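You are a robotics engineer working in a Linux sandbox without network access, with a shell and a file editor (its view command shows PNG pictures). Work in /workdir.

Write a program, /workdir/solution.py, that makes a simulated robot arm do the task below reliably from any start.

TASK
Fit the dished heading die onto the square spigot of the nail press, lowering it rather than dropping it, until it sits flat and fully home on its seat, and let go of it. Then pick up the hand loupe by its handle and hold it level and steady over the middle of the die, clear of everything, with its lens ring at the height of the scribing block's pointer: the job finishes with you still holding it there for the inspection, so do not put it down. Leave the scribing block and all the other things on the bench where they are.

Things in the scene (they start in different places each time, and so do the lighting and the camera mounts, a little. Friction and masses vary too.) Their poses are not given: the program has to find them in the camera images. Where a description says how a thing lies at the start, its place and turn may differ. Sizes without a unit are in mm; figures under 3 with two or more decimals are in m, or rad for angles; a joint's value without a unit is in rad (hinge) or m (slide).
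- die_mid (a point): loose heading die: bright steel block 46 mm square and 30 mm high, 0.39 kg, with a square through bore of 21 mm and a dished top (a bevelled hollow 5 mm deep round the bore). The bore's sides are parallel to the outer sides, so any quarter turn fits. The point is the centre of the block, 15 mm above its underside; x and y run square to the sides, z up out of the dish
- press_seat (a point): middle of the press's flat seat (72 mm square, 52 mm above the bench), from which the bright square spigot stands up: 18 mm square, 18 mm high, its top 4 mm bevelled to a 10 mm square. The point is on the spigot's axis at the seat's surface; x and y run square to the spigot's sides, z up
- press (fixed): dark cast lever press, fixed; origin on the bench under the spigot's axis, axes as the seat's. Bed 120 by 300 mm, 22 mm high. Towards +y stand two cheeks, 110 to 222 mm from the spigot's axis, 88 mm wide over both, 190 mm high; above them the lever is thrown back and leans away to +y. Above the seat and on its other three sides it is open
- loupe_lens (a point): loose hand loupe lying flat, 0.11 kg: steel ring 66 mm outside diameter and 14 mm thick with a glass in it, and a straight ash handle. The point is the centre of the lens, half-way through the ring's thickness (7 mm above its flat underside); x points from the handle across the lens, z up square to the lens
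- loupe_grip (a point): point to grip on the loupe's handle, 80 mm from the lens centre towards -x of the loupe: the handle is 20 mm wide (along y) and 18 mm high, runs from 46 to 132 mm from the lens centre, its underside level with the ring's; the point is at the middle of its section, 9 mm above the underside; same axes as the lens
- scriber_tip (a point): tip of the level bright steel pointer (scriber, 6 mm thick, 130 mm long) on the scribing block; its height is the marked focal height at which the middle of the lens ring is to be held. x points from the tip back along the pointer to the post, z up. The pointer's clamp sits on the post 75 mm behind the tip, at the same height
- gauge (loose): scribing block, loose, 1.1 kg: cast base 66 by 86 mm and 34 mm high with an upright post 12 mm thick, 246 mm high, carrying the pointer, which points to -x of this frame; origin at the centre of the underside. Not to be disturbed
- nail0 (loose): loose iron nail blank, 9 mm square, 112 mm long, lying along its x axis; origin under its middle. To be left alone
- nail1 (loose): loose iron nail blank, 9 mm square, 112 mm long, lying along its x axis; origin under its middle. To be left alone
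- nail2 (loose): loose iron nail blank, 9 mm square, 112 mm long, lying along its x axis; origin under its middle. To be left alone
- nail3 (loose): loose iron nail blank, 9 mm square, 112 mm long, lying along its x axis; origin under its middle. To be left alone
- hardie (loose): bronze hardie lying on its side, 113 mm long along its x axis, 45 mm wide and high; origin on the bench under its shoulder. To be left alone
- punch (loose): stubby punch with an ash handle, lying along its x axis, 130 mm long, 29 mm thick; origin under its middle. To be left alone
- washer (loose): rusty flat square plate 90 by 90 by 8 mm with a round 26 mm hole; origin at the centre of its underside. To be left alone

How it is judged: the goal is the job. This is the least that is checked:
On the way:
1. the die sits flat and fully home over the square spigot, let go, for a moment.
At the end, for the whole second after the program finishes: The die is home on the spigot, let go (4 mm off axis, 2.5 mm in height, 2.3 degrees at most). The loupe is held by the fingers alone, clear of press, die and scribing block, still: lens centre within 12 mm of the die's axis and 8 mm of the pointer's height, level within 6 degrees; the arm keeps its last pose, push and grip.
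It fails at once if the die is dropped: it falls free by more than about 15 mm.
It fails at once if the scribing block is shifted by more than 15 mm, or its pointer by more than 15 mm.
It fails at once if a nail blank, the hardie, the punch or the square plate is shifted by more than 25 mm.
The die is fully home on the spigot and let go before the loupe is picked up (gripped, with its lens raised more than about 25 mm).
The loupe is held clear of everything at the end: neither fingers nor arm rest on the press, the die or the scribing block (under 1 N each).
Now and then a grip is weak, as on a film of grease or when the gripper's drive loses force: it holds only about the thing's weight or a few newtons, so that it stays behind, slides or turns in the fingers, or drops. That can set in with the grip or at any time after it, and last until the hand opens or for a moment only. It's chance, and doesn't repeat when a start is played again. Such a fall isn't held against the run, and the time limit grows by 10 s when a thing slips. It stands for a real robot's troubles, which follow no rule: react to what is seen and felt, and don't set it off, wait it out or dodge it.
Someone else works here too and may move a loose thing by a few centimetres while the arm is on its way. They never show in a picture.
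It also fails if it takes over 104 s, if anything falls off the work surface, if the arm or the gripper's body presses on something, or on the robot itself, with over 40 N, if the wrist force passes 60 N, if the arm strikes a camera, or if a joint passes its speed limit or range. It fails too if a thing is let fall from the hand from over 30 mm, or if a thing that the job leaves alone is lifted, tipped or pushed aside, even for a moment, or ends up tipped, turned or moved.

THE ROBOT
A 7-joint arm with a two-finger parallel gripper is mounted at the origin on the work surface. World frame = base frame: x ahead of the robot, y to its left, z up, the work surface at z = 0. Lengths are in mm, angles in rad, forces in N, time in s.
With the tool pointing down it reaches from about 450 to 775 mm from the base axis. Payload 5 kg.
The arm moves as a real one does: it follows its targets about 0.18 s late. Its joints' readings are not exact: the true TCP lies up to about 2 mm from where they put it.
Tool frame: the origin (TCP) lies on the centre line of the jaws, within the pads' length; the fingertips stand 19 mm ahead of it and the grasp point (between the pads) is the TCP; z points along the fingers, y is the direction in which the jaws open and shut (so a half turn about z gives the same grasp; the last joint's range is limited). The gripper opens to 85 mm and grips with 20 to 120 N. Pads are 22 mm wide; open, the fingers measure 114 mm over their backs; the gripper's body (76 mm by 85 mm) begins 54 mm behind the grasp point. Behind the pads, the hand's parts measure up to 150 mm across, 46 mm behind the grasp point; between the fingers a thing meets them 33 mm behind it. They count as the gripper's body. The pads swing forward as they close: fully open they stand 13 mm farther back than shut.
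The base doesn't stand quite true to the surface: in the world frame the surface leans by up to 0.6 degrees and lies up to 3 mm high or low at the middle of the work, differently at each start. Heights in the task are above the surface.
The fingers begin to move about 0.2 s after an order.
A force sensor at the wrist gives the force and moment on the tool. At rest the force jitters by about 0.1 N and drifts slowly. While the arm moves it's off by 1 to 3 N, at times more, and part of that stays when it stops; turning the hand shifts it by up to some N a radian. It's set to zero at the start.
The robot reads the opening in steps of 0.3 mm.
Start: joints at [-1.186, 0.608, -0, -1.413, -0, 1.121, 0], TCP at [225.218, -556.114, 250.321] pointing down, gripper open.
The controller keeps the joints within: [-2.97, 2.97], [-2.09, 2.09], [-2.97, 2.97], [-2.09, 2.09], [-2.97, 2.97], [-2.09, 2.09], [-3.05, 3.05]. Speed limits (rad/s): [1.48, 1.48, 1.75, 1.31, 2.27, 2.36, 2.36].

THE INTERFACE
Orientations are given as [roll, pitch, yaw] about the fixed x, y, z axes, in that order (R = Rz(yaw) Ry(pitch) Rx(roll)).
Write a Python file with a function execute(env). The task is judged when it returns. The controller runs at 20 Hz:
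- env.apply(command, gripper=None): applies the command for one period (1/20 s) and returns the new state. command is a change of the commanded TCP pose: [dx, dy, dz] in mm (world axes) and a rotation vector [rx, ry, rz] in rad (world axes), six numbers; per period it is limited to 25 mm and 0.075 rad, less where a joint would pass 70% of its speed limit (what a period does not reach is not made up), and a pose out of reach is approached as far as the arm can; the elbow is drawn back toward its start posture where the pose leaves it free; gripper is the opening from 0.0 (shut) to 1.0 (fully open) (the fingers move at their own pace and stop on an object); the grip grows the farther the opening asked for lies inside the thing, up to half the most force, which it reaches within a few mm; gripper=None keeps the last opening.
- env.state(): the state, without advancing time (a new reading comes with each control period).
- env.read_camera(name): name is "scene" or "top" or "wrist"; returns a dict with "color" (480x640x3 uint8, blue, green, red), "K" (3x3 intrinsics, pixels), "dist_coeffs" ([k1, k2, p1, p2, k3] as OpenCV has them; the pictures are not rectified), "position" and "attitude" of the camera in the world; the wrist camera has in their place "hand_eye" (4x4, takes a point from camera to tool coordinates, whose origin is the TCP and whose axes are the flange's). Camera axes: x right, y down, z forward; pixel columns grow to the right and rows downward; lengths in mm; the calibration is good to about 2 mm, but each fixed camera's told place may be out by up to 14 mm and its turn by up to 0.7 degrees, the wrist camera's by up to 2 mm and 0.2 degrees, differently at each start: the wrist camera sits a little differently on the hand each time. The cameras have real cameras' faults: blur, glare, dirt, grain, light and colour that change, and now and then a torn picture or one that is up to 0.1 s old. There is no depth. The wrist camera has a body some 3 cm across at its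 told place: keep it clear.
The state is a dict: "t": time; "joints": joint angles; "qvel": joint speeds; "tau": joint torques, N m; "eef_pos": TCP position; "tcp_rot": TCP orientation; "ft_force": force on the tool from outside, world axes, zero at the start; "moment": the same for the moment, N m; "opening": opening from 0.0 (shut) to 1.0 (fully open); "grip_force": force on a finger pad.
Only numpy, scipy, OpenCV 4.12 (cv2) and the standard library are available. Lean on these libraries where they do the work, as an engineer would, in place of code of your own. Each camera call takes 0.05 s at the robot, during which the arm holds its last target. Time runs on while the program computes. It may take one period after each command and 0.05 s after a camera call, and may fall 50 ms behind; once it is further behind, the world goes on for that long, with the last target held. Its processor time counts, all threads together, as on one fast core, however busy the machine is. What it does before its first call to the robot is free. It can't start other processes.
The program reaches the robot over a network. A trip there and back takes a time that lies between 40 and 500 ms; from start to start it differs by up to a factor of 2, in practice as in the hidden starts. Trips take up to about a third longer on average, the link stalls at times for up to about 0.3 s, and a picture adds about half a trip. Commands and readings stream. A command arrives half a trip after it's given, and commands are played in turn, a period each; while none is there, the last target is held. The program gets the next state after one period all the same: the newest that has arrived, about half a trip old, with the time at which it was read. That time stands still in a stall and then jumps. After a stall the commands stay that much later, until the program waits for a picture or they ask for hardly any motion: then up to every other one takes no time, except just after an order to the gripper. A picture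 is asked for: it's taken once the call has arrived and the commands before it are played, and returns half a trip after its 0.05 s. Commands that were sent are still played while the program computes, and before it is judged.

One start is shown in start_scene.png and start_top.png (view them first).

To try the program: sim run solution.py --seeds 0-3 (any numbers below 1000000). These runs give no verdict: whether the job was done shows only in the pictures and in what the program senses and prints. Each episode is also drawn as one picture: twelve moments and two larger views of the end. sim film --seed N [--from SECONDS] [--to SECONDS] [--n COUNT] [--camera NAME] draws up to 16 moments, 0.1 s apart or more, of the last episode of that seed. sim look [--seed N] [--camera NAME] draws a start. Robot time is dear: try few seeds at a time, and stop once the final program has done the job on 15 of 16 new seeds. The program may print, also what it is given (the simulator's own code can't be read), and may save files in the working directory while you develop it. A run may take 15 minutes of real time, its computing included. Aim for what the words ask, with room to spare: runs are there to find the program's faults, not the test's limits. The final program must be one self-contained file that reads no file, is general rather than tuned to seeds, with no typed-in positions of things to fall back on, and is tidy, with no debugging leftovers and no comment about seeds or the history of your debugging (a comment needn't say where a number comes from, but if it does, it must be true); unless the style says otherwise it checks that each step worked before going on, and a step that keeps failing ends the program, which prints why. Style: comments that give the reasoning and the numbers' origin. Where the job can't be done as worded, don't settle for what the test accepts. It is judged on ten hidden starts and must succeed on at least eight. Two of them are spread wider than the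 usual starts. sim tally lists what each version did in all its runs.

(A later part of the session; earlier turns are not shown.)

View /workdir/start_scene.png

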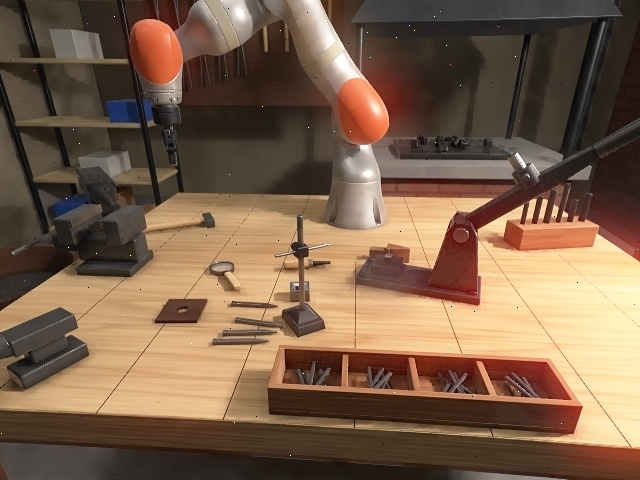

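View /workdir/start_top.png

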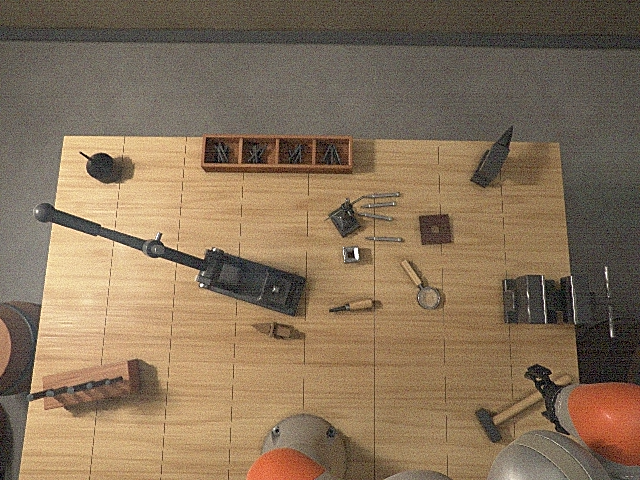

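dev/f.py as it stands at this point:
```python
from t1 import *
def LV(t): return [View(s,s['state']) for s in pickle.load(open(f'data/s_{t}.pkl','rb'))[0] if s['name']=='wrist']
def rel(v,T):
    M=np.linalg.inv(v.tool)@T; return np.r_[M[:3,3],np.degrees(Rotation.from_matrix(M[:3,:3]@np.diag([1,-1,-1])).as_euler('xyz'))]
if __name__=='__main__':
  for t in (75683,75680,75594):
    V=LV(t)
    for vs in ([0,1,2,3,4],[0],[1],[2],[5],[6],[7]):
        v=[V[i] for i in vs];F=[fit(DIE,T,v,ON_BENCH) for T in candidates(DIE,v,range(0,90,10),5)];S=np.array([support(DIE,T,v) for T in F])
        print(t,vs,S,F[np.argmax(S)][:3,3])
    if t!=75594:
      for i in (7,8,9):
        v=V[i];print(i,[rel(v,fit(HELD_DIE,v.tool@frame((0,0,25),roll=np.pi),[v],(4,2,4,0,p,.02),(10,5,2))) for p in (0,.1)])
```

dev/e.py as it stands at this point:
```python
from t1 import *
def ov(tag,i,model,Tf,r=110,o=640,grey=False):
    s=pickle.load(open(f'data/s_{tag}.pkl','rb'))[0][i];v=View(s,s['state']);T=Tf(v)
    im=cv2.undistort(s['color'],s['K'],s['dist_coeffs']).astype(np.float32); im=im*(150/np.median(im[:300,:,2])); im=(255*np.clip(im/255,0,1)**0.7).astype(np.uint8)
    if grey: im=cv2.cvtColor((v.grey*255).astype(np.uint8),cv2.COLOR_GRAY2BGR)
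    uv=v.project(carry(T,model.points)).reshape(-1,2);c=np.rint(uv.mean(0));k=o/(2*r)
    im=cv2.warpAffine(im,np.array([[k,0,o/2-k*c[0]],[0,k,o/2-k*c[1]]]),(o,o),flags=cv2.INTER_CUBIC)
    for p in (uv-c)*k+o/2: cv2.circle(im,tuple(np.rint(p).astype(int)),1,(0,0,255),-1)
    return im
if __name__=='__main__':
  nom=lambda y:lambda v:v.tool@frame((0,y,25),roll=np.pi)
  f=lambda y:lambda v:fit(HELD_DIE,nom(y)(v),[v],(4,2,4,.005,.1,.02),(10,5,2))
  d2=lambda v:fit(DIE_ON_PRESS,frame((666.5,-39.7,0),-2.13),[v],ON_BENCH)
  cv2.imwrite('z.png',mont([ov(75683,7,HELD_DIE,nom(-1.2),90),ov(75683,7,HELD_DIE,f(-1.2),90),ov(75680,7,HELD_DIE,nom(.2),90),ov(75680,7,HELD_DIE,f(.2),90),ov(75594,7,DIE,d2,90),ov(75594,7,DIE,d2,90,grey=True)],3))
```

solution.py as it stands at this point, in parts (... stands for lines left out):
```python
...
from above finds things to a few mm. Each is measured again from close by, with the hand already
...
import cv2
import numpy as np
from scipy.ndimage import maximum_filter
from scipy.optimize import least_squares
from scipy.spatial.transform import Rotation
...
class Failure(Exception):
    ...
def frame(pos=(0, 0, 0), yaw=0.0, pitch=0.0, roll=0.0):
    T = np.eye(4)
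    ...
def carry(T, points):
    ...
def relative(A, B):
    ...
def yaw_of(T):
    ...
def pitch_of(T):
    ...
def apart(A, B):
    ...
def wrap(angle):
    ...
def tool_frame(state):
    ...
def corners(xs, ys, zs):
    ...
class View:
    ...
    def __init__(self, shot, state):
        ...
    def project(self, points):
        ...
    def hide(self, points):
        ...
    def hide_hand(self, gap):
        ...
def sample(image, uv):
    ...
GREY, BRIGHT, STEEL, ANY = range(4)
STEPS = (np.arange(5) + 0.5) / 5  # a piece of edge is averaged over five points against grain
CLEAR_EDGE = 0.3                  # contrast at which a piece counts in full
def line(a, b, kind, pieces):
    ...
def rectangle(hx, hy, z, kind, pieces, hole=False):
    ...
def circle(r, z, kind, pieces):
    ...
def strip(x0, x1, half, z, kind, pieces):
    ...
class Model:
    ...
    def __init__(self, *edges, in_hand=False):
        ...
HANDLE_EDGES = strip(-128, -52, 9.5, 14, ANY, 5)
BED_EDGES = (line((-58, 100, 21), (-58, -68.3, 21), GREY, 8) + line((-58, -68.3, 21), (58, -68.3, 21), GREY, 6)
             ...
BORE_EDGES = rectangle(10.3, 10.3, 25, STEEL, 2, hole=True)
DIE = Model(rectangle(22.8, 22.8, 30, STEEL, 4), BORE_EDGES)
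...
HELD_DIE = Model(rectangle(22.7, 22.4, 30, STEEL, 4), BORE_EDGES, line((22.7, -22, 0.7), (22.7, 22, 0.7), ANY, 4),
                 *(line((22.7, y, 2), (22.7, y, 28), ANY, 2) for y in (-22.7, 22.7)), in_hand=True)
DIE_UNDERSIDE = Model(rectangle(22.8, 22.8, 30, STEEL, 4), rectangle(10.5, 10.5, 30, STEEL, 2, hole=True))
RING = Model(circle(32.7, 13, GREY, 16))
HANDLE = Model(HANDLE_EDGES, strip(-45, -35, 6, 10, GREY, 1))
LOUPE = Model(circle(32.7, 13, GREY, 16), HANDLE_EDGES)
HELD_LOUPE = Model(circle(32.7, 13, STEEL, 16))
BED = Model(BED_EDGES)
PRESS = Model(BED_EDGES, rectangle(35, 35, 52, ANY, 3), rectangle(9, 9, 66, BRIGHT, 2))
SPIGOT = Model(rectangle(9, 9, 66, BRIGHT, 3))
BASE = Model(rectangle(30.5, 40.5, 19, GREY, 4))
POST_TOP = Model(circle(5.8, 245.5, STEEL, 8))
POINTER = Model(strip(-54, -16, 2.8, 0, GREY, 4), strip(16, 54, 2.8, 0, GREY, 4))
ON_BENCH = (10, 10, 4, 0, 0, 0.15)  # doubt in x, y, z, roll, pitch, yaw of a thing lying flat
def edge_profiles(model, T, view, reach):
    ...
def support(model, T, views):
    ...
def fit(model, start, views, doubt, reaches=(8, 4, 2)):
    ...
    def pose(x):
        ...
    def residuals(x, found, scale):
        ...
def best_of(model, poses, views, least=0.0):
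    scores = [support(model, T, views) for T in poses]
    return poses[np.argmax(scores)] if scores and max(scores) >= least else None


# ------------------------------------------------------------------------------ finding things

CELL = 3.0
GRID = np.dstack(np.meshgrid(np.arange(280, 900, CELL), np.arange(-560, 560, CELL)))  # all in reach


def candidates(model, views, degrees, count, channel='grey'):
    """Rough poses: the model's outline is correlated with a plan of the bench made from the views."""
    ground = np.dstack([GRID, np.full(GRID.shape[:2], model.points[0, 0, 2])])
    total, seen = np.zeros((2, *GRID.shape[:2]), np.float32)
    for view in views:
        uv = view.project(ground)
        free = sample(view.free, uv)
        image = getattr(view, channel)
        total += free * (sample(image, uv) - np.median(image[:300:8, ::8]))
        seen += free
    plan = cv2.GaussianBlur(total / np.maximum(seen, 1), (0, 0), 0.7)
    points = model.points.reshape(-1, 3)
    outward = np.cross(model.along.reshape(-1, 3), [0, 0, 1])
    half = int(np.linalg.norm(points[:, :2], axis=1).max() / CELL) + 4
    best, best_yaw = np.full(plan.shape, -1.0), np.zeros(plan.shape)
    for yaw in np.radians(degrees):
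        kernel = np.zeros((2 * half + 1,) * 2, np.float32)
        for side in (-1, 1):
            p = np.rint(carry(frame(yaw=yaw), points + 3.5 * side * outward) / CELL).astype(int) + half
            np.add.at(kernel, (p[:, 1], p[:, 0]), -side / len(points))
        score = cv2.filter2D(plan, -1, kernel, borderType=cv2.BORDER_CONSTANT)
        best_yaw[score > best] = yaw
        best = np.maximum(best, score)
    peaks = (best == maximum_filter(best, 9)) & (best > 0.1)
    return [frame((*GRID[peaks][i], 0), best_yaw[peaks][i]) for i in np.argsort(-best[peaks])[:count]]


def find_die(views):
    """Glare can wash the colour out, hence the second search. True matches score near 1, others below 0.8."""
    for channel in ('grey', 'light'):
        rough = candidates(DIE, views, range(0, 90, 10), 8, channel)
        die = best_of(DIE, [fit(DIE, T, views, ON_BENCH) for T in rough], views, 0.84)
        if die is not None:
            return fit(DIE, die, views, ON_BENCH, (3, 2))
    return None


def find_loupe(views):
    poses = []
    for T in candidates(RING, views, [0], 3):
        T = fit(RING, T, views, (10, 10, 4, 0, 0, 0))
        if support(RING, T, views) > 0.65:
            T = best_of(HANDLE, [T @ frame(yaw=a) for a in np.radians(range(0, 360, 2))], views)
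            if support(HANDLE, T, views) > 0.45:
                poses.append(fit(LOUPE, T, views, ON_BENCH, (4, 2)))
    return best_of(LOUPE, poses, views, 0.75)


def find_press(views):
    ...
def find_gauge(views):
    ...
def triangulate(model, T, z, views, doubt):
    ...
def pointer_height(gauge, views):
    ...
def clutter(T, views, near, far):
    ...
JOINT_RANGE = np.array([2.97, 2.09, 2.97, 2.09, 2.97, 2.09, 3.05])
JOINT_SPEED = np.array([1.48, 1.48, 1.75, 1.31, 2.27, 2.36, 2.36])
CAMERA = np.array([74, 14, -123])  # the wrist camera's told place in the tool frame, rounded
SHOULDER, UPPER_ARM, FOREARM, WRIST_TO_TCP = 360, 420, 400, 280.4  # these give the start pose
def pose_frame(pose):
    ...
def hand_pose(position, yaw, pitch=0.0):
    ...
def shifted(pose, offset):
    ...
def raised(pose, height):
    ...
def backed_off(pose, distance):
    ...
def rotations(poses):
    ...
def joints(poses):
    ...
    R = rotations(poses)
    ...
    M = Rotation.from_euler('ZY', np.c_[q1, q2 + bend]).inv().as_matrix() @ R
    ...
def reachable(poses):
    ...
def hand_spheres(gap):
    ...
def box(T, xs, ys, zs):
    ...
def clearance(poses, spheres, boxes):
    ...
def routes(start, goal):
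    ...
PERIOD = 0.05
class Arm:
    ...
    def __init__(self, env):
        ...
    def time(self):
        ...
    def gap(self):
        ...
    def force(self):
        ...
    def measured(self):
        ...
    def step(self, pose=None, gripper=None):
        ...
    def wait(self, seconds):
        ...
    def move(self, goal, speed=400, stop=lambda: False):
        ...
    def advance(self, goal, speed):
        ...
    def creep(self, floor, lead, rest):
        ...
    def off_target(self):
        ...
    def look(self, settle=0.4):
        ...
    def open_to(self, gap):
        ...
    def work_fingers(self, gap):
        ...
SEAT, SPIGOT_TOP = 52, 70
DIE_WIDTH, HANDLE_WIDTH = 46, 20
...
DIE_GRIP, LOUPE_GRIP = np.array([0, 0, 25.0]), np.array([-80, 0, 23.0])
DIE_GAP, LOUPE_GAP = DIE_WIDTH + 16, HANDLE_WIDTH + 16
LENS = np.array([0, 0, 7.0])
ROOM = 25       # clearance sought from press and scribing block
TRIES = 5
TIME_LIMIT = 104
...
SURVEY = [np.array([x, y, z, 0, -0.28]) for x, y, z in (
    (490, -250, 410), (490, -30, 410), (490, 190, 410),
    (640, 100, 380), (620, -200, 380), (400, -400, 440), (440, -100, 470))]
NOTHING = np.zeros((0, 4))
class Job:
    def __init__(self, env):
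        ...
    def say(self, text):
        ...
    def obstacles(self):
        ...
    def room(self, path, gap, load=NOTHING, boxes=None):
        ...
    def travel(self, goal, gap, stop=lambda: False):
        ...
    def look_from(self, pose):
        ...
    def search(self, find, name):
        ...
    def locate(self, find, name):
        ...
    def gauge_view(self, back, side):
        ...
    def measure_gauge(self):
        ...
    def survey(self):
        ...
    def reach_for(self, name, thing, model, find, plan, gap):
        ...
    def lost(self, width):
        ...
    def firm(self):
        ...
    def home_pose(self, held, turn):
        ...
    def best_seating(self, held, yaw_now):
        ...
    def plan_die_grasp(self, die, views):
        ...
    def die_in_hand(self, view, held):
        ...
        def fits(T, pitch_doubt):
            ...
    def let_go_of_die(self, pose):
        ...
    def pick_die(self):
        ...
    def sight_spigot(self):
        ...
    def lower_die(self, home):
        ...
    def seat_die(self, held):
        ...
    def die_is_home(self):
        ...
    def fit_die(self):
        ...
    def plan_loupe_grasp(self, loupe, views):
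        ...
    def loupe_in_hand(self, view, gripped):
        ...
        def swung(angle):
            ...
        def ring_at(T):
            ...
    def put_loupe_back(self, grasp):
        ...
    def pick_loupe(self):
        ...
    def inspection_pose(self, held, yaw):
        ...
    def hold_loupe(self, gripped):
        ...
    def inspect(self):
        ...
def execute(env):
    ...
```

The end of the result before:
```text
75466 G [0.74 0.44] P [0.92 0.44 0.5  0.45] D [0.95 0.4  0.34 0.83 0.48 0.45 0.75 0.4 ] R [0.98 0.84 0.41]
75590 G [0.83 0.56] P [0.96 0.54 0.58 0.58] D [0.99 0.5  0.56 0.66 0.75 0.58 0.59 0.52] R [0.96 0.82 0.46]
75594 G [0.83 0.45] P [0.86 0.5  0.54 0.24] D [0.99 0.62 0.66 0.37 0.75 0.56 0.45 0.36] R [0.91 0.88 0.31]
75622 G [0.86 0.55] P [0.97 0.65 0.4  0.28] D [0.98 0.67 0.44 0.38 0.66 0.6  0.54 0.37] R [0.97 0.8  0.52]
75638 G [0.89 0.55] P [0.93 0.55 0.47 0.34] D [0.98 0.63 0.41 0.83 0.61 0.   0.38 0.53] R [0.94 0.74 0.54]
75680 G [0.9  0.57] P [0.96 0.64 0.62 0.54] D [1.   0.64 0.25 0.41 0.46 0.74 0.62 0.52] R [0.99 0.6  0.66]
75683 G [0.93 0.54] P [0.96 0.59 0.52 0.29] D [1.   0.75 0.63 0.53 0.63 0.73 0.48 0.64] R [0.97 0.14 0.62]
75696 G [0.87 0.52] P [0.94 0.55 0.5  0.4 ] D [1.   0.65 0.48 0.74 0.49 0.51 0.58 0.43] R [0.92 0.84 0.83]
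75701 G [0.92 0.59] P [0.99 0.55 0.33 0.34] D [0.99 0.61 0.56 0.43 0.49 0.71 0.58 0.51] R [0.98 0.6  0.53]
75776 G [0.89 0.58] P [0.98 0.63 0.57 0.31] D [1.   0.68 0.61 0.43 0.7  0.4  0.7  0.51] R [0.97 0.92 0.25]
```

```bash
cd /workdir; cat > dev/m2.py <<'E'
from f import *
import glob
for fn in sorted(glob.glob('data/s_75*.pkl')):
    t=fn[7:12];V=LV(t)[:5]
    out=[]
    for T in candidates(RING,V,[0],3):
        T=fit(RING,T,V,(10,10,4,0,0,0)); H=best_of(HANDLE,[T@frame(yaw=a) for a in np.radians(range(0,360,2))],V);L=fit(LOUPE,H,V,ON_BENCH,(4,2))
        out.append(str(np.r_[T[:3,3].round(),support(RING,T,V),support(HANDLE,H,V),support(LOUPE,L,V)]))
    D=[fit(DIE,T,V,ON_BENCH) for T in candidates(DIE,V,range(0,90,10),8)]
    print(t,*out[:2],'| die',[np.r_[T[:3,3].round(),support(DIE,T,V)] for T in D[1:] if support(DIE,T,V)>.74])
E
python3 dev/m2.py
```

```text
75466 [ 508.   -381.     -3.      0.98    1.      0.98] [ 828.   -534.      1.      0.84    0.33    0.62] | die [array([885.  ,  47.  ,   3.  ,   0.83]), array([875.  , 270.  ,   7.  ,   0.75])]
75590 [ 455.   -142.     -5.      0.96    0.96    0.94] [ 828.   -532.     -0.      0.82    0.58    0.78] | die [array([882.  , -65.  ,  -7.  ,   0.75])]
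75594 [ 404.   -272.     -6.      0.91    0.94    0.97] [ 826.   -533.      1.      0.88    0.37    0.73] | die [array([878.  , 271.  ,  -2.  ,   0.75])]
75622 [ 627.   -237.     -3.      0.97    1.      0.97] [ 830.   -531.      0.      0.8     0.6     0.78] | die []
75638 [ 446.   -271.     -2.      0.94    0.96    0.93] [ 828.   -533.      2.      0.74    0.66    0.81] | die [array([876.  , 268.  ,   0.  ,   0.83])]
75680 [ 540.   -248.     -5.      0.99    1.      1.  ] [570.  456.    1.    0.6   0.9   0.8] | die []
75683 [ 555.   -189.     -2.      0.97    0.97    0.98] [866.   -68.     1.     0.14   0.73   0.36] | die [array([886.  , -68.  ,  -5.  ,   0.75])]
75696 [ 421.   -205.      2.      0.92    0.99    0.96] [ 830.   -534.      1.      0.84    0.48    0.77] | die [array([887.  ,  44.  ,  -5.  ,   0.74])]
75701 [ 521.   -277.      1.      0.98    1.      1.  ] [739.    60.     3.     0.6    0.55   0.55] | die []
75776 [ 464.   -345.     -3.      0.97    0.98    0.98] [ 829.   -534.      1.      0.92    0.68    0.87] | die []
```

```bash
cd /workdir; python3 - <<'E'
exec(open('dev/ed.py').read())
R("np.arange(-560, 560, CELL)))  # all in reach","np.arange(-560, 560, CELL)))\nIN_REACH = np.linalg.norm(GRID, axis=2) < 865  # the arm's 775 mm and the loupe's length from grip to lens")
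R("& (best > 0.1)","& (best > 0.1) & IN_REACH")
R("best_of(LOUPE, poses, views, 0.75)","best_of(LOUPE, poses, views, 0.78)")
R("True matches score near 1, others below 0.8.","True matches score 0.9 and more.")
W()
E
cat > dev/batch.sh <<'E'
cd /workdir; cat solution.py dev/rec.py > dev/try.py; sim run dev/try.py --seeds $1 > run.log; cat run.log >> all.log
grep -v -e travel -e plan -e ' tri ' -e raw -e '   gauge' -e ' top ' -e 'held die' -e ' far ' -e drawn run.log | sed 's/np.float64//g; s/\(\.[0-9][0-9]\)[0-9]*/\1/g'
E
sh dev/batch.sh 11-16
```

```text
seed 11: ran (60.77 s, 1.13 s of it while the program computed)
  peaks (forces smoothed over 0.04 s; joint_speed as a share of its limit): {'wrist_N': 18.05, 'joint_speed': 0.53}
  printed:
     10.4 s  all found; the pointer is 180.5 mm above the bench
       press [531.35  79.78  -3.9   -0.3    0.96]
       die [452.52 -69.93  -4.97  -0.13   0.99]
       loupe [ 534.03 -359.31   -4.06    0.4     0.99]
       press [530.04  79.31  -4.16] 0.90 spigot [529.33  79.32  -4.16] 1.0
       flip 0.92 1.0
     22.2 s  the die did not come up firmly
       flip 0.93 1.0
       felt [-0.49 -0.41  5.63] -0.48 43.17
       seated [-0.23  0.07  1.39] 1.0
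     45.9 s  the die is home and let go
       flat [80.09  0.15 23.65] 1.0
       held loupe [80.33  0.05 24.04] 0.00 1.0 18.47 58.60
       held loupe [80.08  0.2  23.5 ] -0.00 1.0 18.47 58.60
       held loupe [80.08  0.2  23.52] -0.00 1.0 18.47 58.60
     58.9 s  the loupe is held level and steady over the die
    tag 75653 pictures 23
seed 12: ran (54.43 s, 1.02 s of it while the program computed)
  peaks (forces smoothed over 0.04 s; joint_speed as a share of its limit): {'wrist_N': 12.85, 'joint_speed': 0.53}
  printed:
     10.6 s  all found; the pointer is 171.7 mm above the bench
       press [643.59 214.31   2.91  -0.2    0.95]
       die [576.1    5.64  -0.31   0.1    0.97]
       loupe [ 460.22 -305.93   -2.07    1.6     1.  ]
       press [644.81 213.7    3.12] 0.94 spigot [643.75 213.52   3.12] 1.0
       flip 0.93 1.0
       felt [-0.81 -0.43  4.81] -2.09 34.78
       seated [-0.28  0.14 -0.01] 1.0
     37.6 s  the die is home and let go
       flat [80.29 -0.03 24.09] 1.0
       held loupe [80.34  0.17 25.17] 0.01 1.0 18.20 58.62
       held loupe [80.07  0.06 24.43] 0.00 1.0 18.20 58.62
       held loupe [80.08  0.04 24.42] 0.00 1.0 18.20 58.62
     52.5 s  the loupe is held level and steady over the die
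    tag 75635 pictures 19
seed 13: ran (92.4 s, 1.18 s of it while the program computed)
  peaks (forces smoothed over 0.04 s; joint_speed as a share of its limit): {'wrist_N': 18.05, 'joint_speed': 0.47}; upsets: ['die was moved 32 mm at 15.2 s']
  printed:
     10.6 s  all found; the pointer is 174.6 mm above the bench
       press [561.72 314.73   3.4   -0.16   0.93]
       die [ 477.6  -144.34   -0.83    0.03    0.99]
       loupe [ 701.34 -117.28   -3.42    1.01    0.96]
       press [561.38 314.27   4.29] 0.91 spigot [561.11 313.92   4.29] 1.0
       flip 0.90 1.0
       felt [-1.49 -0.72  4.83] -2.27 38.02
       seated [ 0.06 -0.16 -1.03] 1.0
     40.9 s  the die is home and let go
       flat [79.95  1.28 23.6 ] 1.0
       held loupe [80.12  1.25 24.01] 0.00 1.0 18.20 58.58
       held loupe [77.46  0.83 34.2 ] 0.13 1.0 18.20 59.90
       held loupe [77.45  0.83 34.2 ] 0.13 1.0 18.20 59.90
     55.7 s  the loupe slipped in the fingers
       flat [80.05  0.71 23.62] 1.0
       held loupe [78.39  0.76 35.58] 0.15 1.0 19.54 9.11
     72.3 s  the loupe did not come up firmly
       flat [80.01  0.06 23.57] 1.0
       held loupe [80.18  0.06 23.89] 0.00 1.0 18.20 58.52
       held loupe [79.99 -0.16 24.3 ] 0.00 1.0 18.20 58.53
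       held loupe [79.99 -0.15 24.3 ] 0.00 1.0 18.20 58.53
     90.5 s  the loupe is held level and steady over the die
    tag 75476 pictures 29
seed 14: ran (50.46 s, 1.02 s of it while the program computed)
  peaks (forces smoothed over 0.04 s; joint_speed as a share of its limit): {'wrist_N': 18.22, 'joint_speed': 0.53}
  printed:
     10.4 s  all found; the pointer is 163.6 mm above the bench
       press [498.78 251.92  -1.07   0.21   0.98]
       die [609.71   1.47  -3.12   0.23   0.95]
       loupe [ 513.66 -129.83   -0.51    2.38    0.97]
       press [496.66 250.48  -0.66] 0.93 spigot [495.77 250.27  -0.66] 0.78
       flip 0.88 1.0
       felt [-1.15  0.35  6.16] -1.26 32.83
       seated [-0.19  0.16 -0.71] 0.99
     35.4 s  the die is home and let go
       flat [80.13 -0.06 23.86] 1.0
       held loupe [80.08  0.01 24.23] 0.00 1.0 18.47 58.58
       held loupe [80.25 -0.01 24.13] 0.00 1.0 18.47 58.58
       held loupe [80.25 -0.01 24.14] 0.00 1.0 18.47 58.59
     48.8 s  the loupe is held level and steady over the die
    tag 75563 pictures 20
seed 15: ran (52.1 s, 0.96 s of it while the program computed)
  peaks (forces smoothed over 0.04 s; joint_speed as a share of its limit): {'wrist_N': 15.42, 'joint_speed': 0.51}
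  printed:
     10.4 s  all found; the pointer is 169.5 mm above the bench
       press [471.52 250.64   3.87  -0.29   0.85]
       die [ 620.21 -132.14   -6.63    0.51    0.96]
       loupe [ 458.66 -307.39   -5.96   -1.35    0.98]
       press [472.64 247.75   4.7 ] 0.93 spigot [472.29 247.67   4.7 ] 0.97
       flip 0.80 0.94
       felt [-0.62 -0.77  5.29] -3.53 35.17
       seated [-0.43  0.23 -3.15] 1.0
     37.9 s  the die is home and let go
       flat [80.26 -1.23 24.41] 1.0
       held loupe [80.37 -1.28 24.44] 0.00 1.0 18.20 58.54
       held loupe [80.48 -1.46 24.95] 0.00 1.0 18.20 58.54
       held loupe [80.47 -1.45 24.93] 0.00 1.0 18.20 58.54
     50.4 s  the loupe is held level and steady over the die
    tag 75824 pictures 19
seed 16: ran (53.37 s, 0.97 s of it while the program computed)
  peaks (forces smoothed over 0.04 s; joint_speed as a share of its limit): {'wrist_N': 21.35, 'joint_speed': 0.47}; upsets: ['die was moved 20 mm at 14.1 s']
  printed:
     10.7 s  all found; the pointer is 180.4 mm above the bench
       press [492.94 154.99   2.04  -0.1    0.92]
       die [ 579.21 -160.86    5.5     0.93    0.97]
       loupe [ 513.38 -386.42    3.53   -1.85    1.  ]
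       press [493.59 153.45   5.56] 0.87 spigot [493.02 153.44   5.56] 0.75
       flip 0.95 1.0
       felt [-1.63 -0.4   9.13] -3.53 35.50
       seated [ 0.24  0.1  -2.61] 1.0
     38.2 s  the die is home and let go
       flat [79.97 -0.34 23.37] 1.0
       held loupe [79.93 -0.36 23.59] 0.00 1.0 18.20 58.62
       held loupe [80.08 -0.54 24.19] 0.01 1.0 18.20 58.63
       held loupe [80.09 -0.54 24.16] 0.00 1.0 18.20 58.63
     51.6 s  the loupe is held level and steady over the die
    tag 75674 pictures 19
6 run
```

```bash
cd /workdir; cat > dev/p.py <<'E'
from f import *
from e import ov
# tag, press estimate at sighting, touch residual
D={75824:((472.3,247.7,4.7),-.29,-3.53),75674:((493,153.4,5.56),-.1,-3.53),75476:((561.1,313.9,4.29),-.16,-2.27),75635:((643.7,213.5,3.12),-.2,-2.09),75653:((529.3,79.3,-4.16),-.3,-.48),75563:((495.8,250.3,-.66),.21,-1.26),75622:((531.6,225.9,1.54),-.22,.76),75638:((462.1,158.2,-.75),.16,1.22),75466:((492.4,200.3,-1.01),.15,-.74),75594:((521.5,74.1,.77),-.25,-.91)}
ims=[]
for t,(p,y,r) in D.items():
    V=LV(t);v=[V[5]];T=fit(PRESS,frame(p,y),v,ON_BENCH,(8,4,2));z=p[2]+r
    SS=Model(rectangle(35,35,52,ANY,3),rectangle(9,9,66,BRIGHT,2))
    print(t,'handyaw',round(wrap(yaw_of(V[5].tool)-y),2),'press',round(T[2,3]-z,2),'bed',round(fit(BED,T,v,ON_BENCH,(4,2))[2,3]-z,2),'seat',round(fit(SS,T,v,ON_BENCH,(3,2))[2,3]-z,2))
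    if len(ims)<6: ims.append(ov(t,5,PRESS,lambda _:T,170))
    O=Model(rectangle(22.8,22.8,30,STEEL,4));Bo=Model(BORE_EDGES)
    for i in range(6,12):
        if abs(V[i].tool[2,3]-60)<12:
            d=find_die([V[i]]); o=fit(O,d,[V[i]],ON_BENCH,(3,2)); b=fit(Bo,o,[V[i]],(0,0,4,0,0,0),(6,3,2)); print('    bore dz',round(b[2,3]-o[2,3],2)); break
cv2.imwrite('z.png',mont(ims,3))
E
python3 dev/p.py
```

View /workdir/z.png

```text
75824 handyaw -0.0 press 3.56 bed 4.33 seat -0.58
    bore dz 0.08
75674 handyaw -0.0 press 3.62 bed 4.24 seat 0.22
    bore dz -0.2
75476 handyaw 0.0 press 2.28 bed 2.52 seat -0.25
    bore dz -0.07
75635 handyaw 0.0 press 2.08 bed 1.97 seat 1.36
    bore dz -0.33
75653 handyaw 0.0 press 0.48 bed 0.37 seat 0.01
    bore dz -0.31
75563 handyaw -0.0 press 1.25 bed 1.94 seat -1.08
    bore dz 0.09
75622 handyaw -1.57 press -0.78 bed -1.05 seat -2.1
    bore dz 0.16
75638 handyaw -1.57 press -1.2 bed -1.33 seat -2.04
    bore dz -0.1
75466 handyaw -1.57 press 0.74 bed 0.51 seat 0.43
    bore dz -0.15
75594 handyaw -1.57 press 0.87 bed 0.02 seat -1.88
    bore dz -0.16
```

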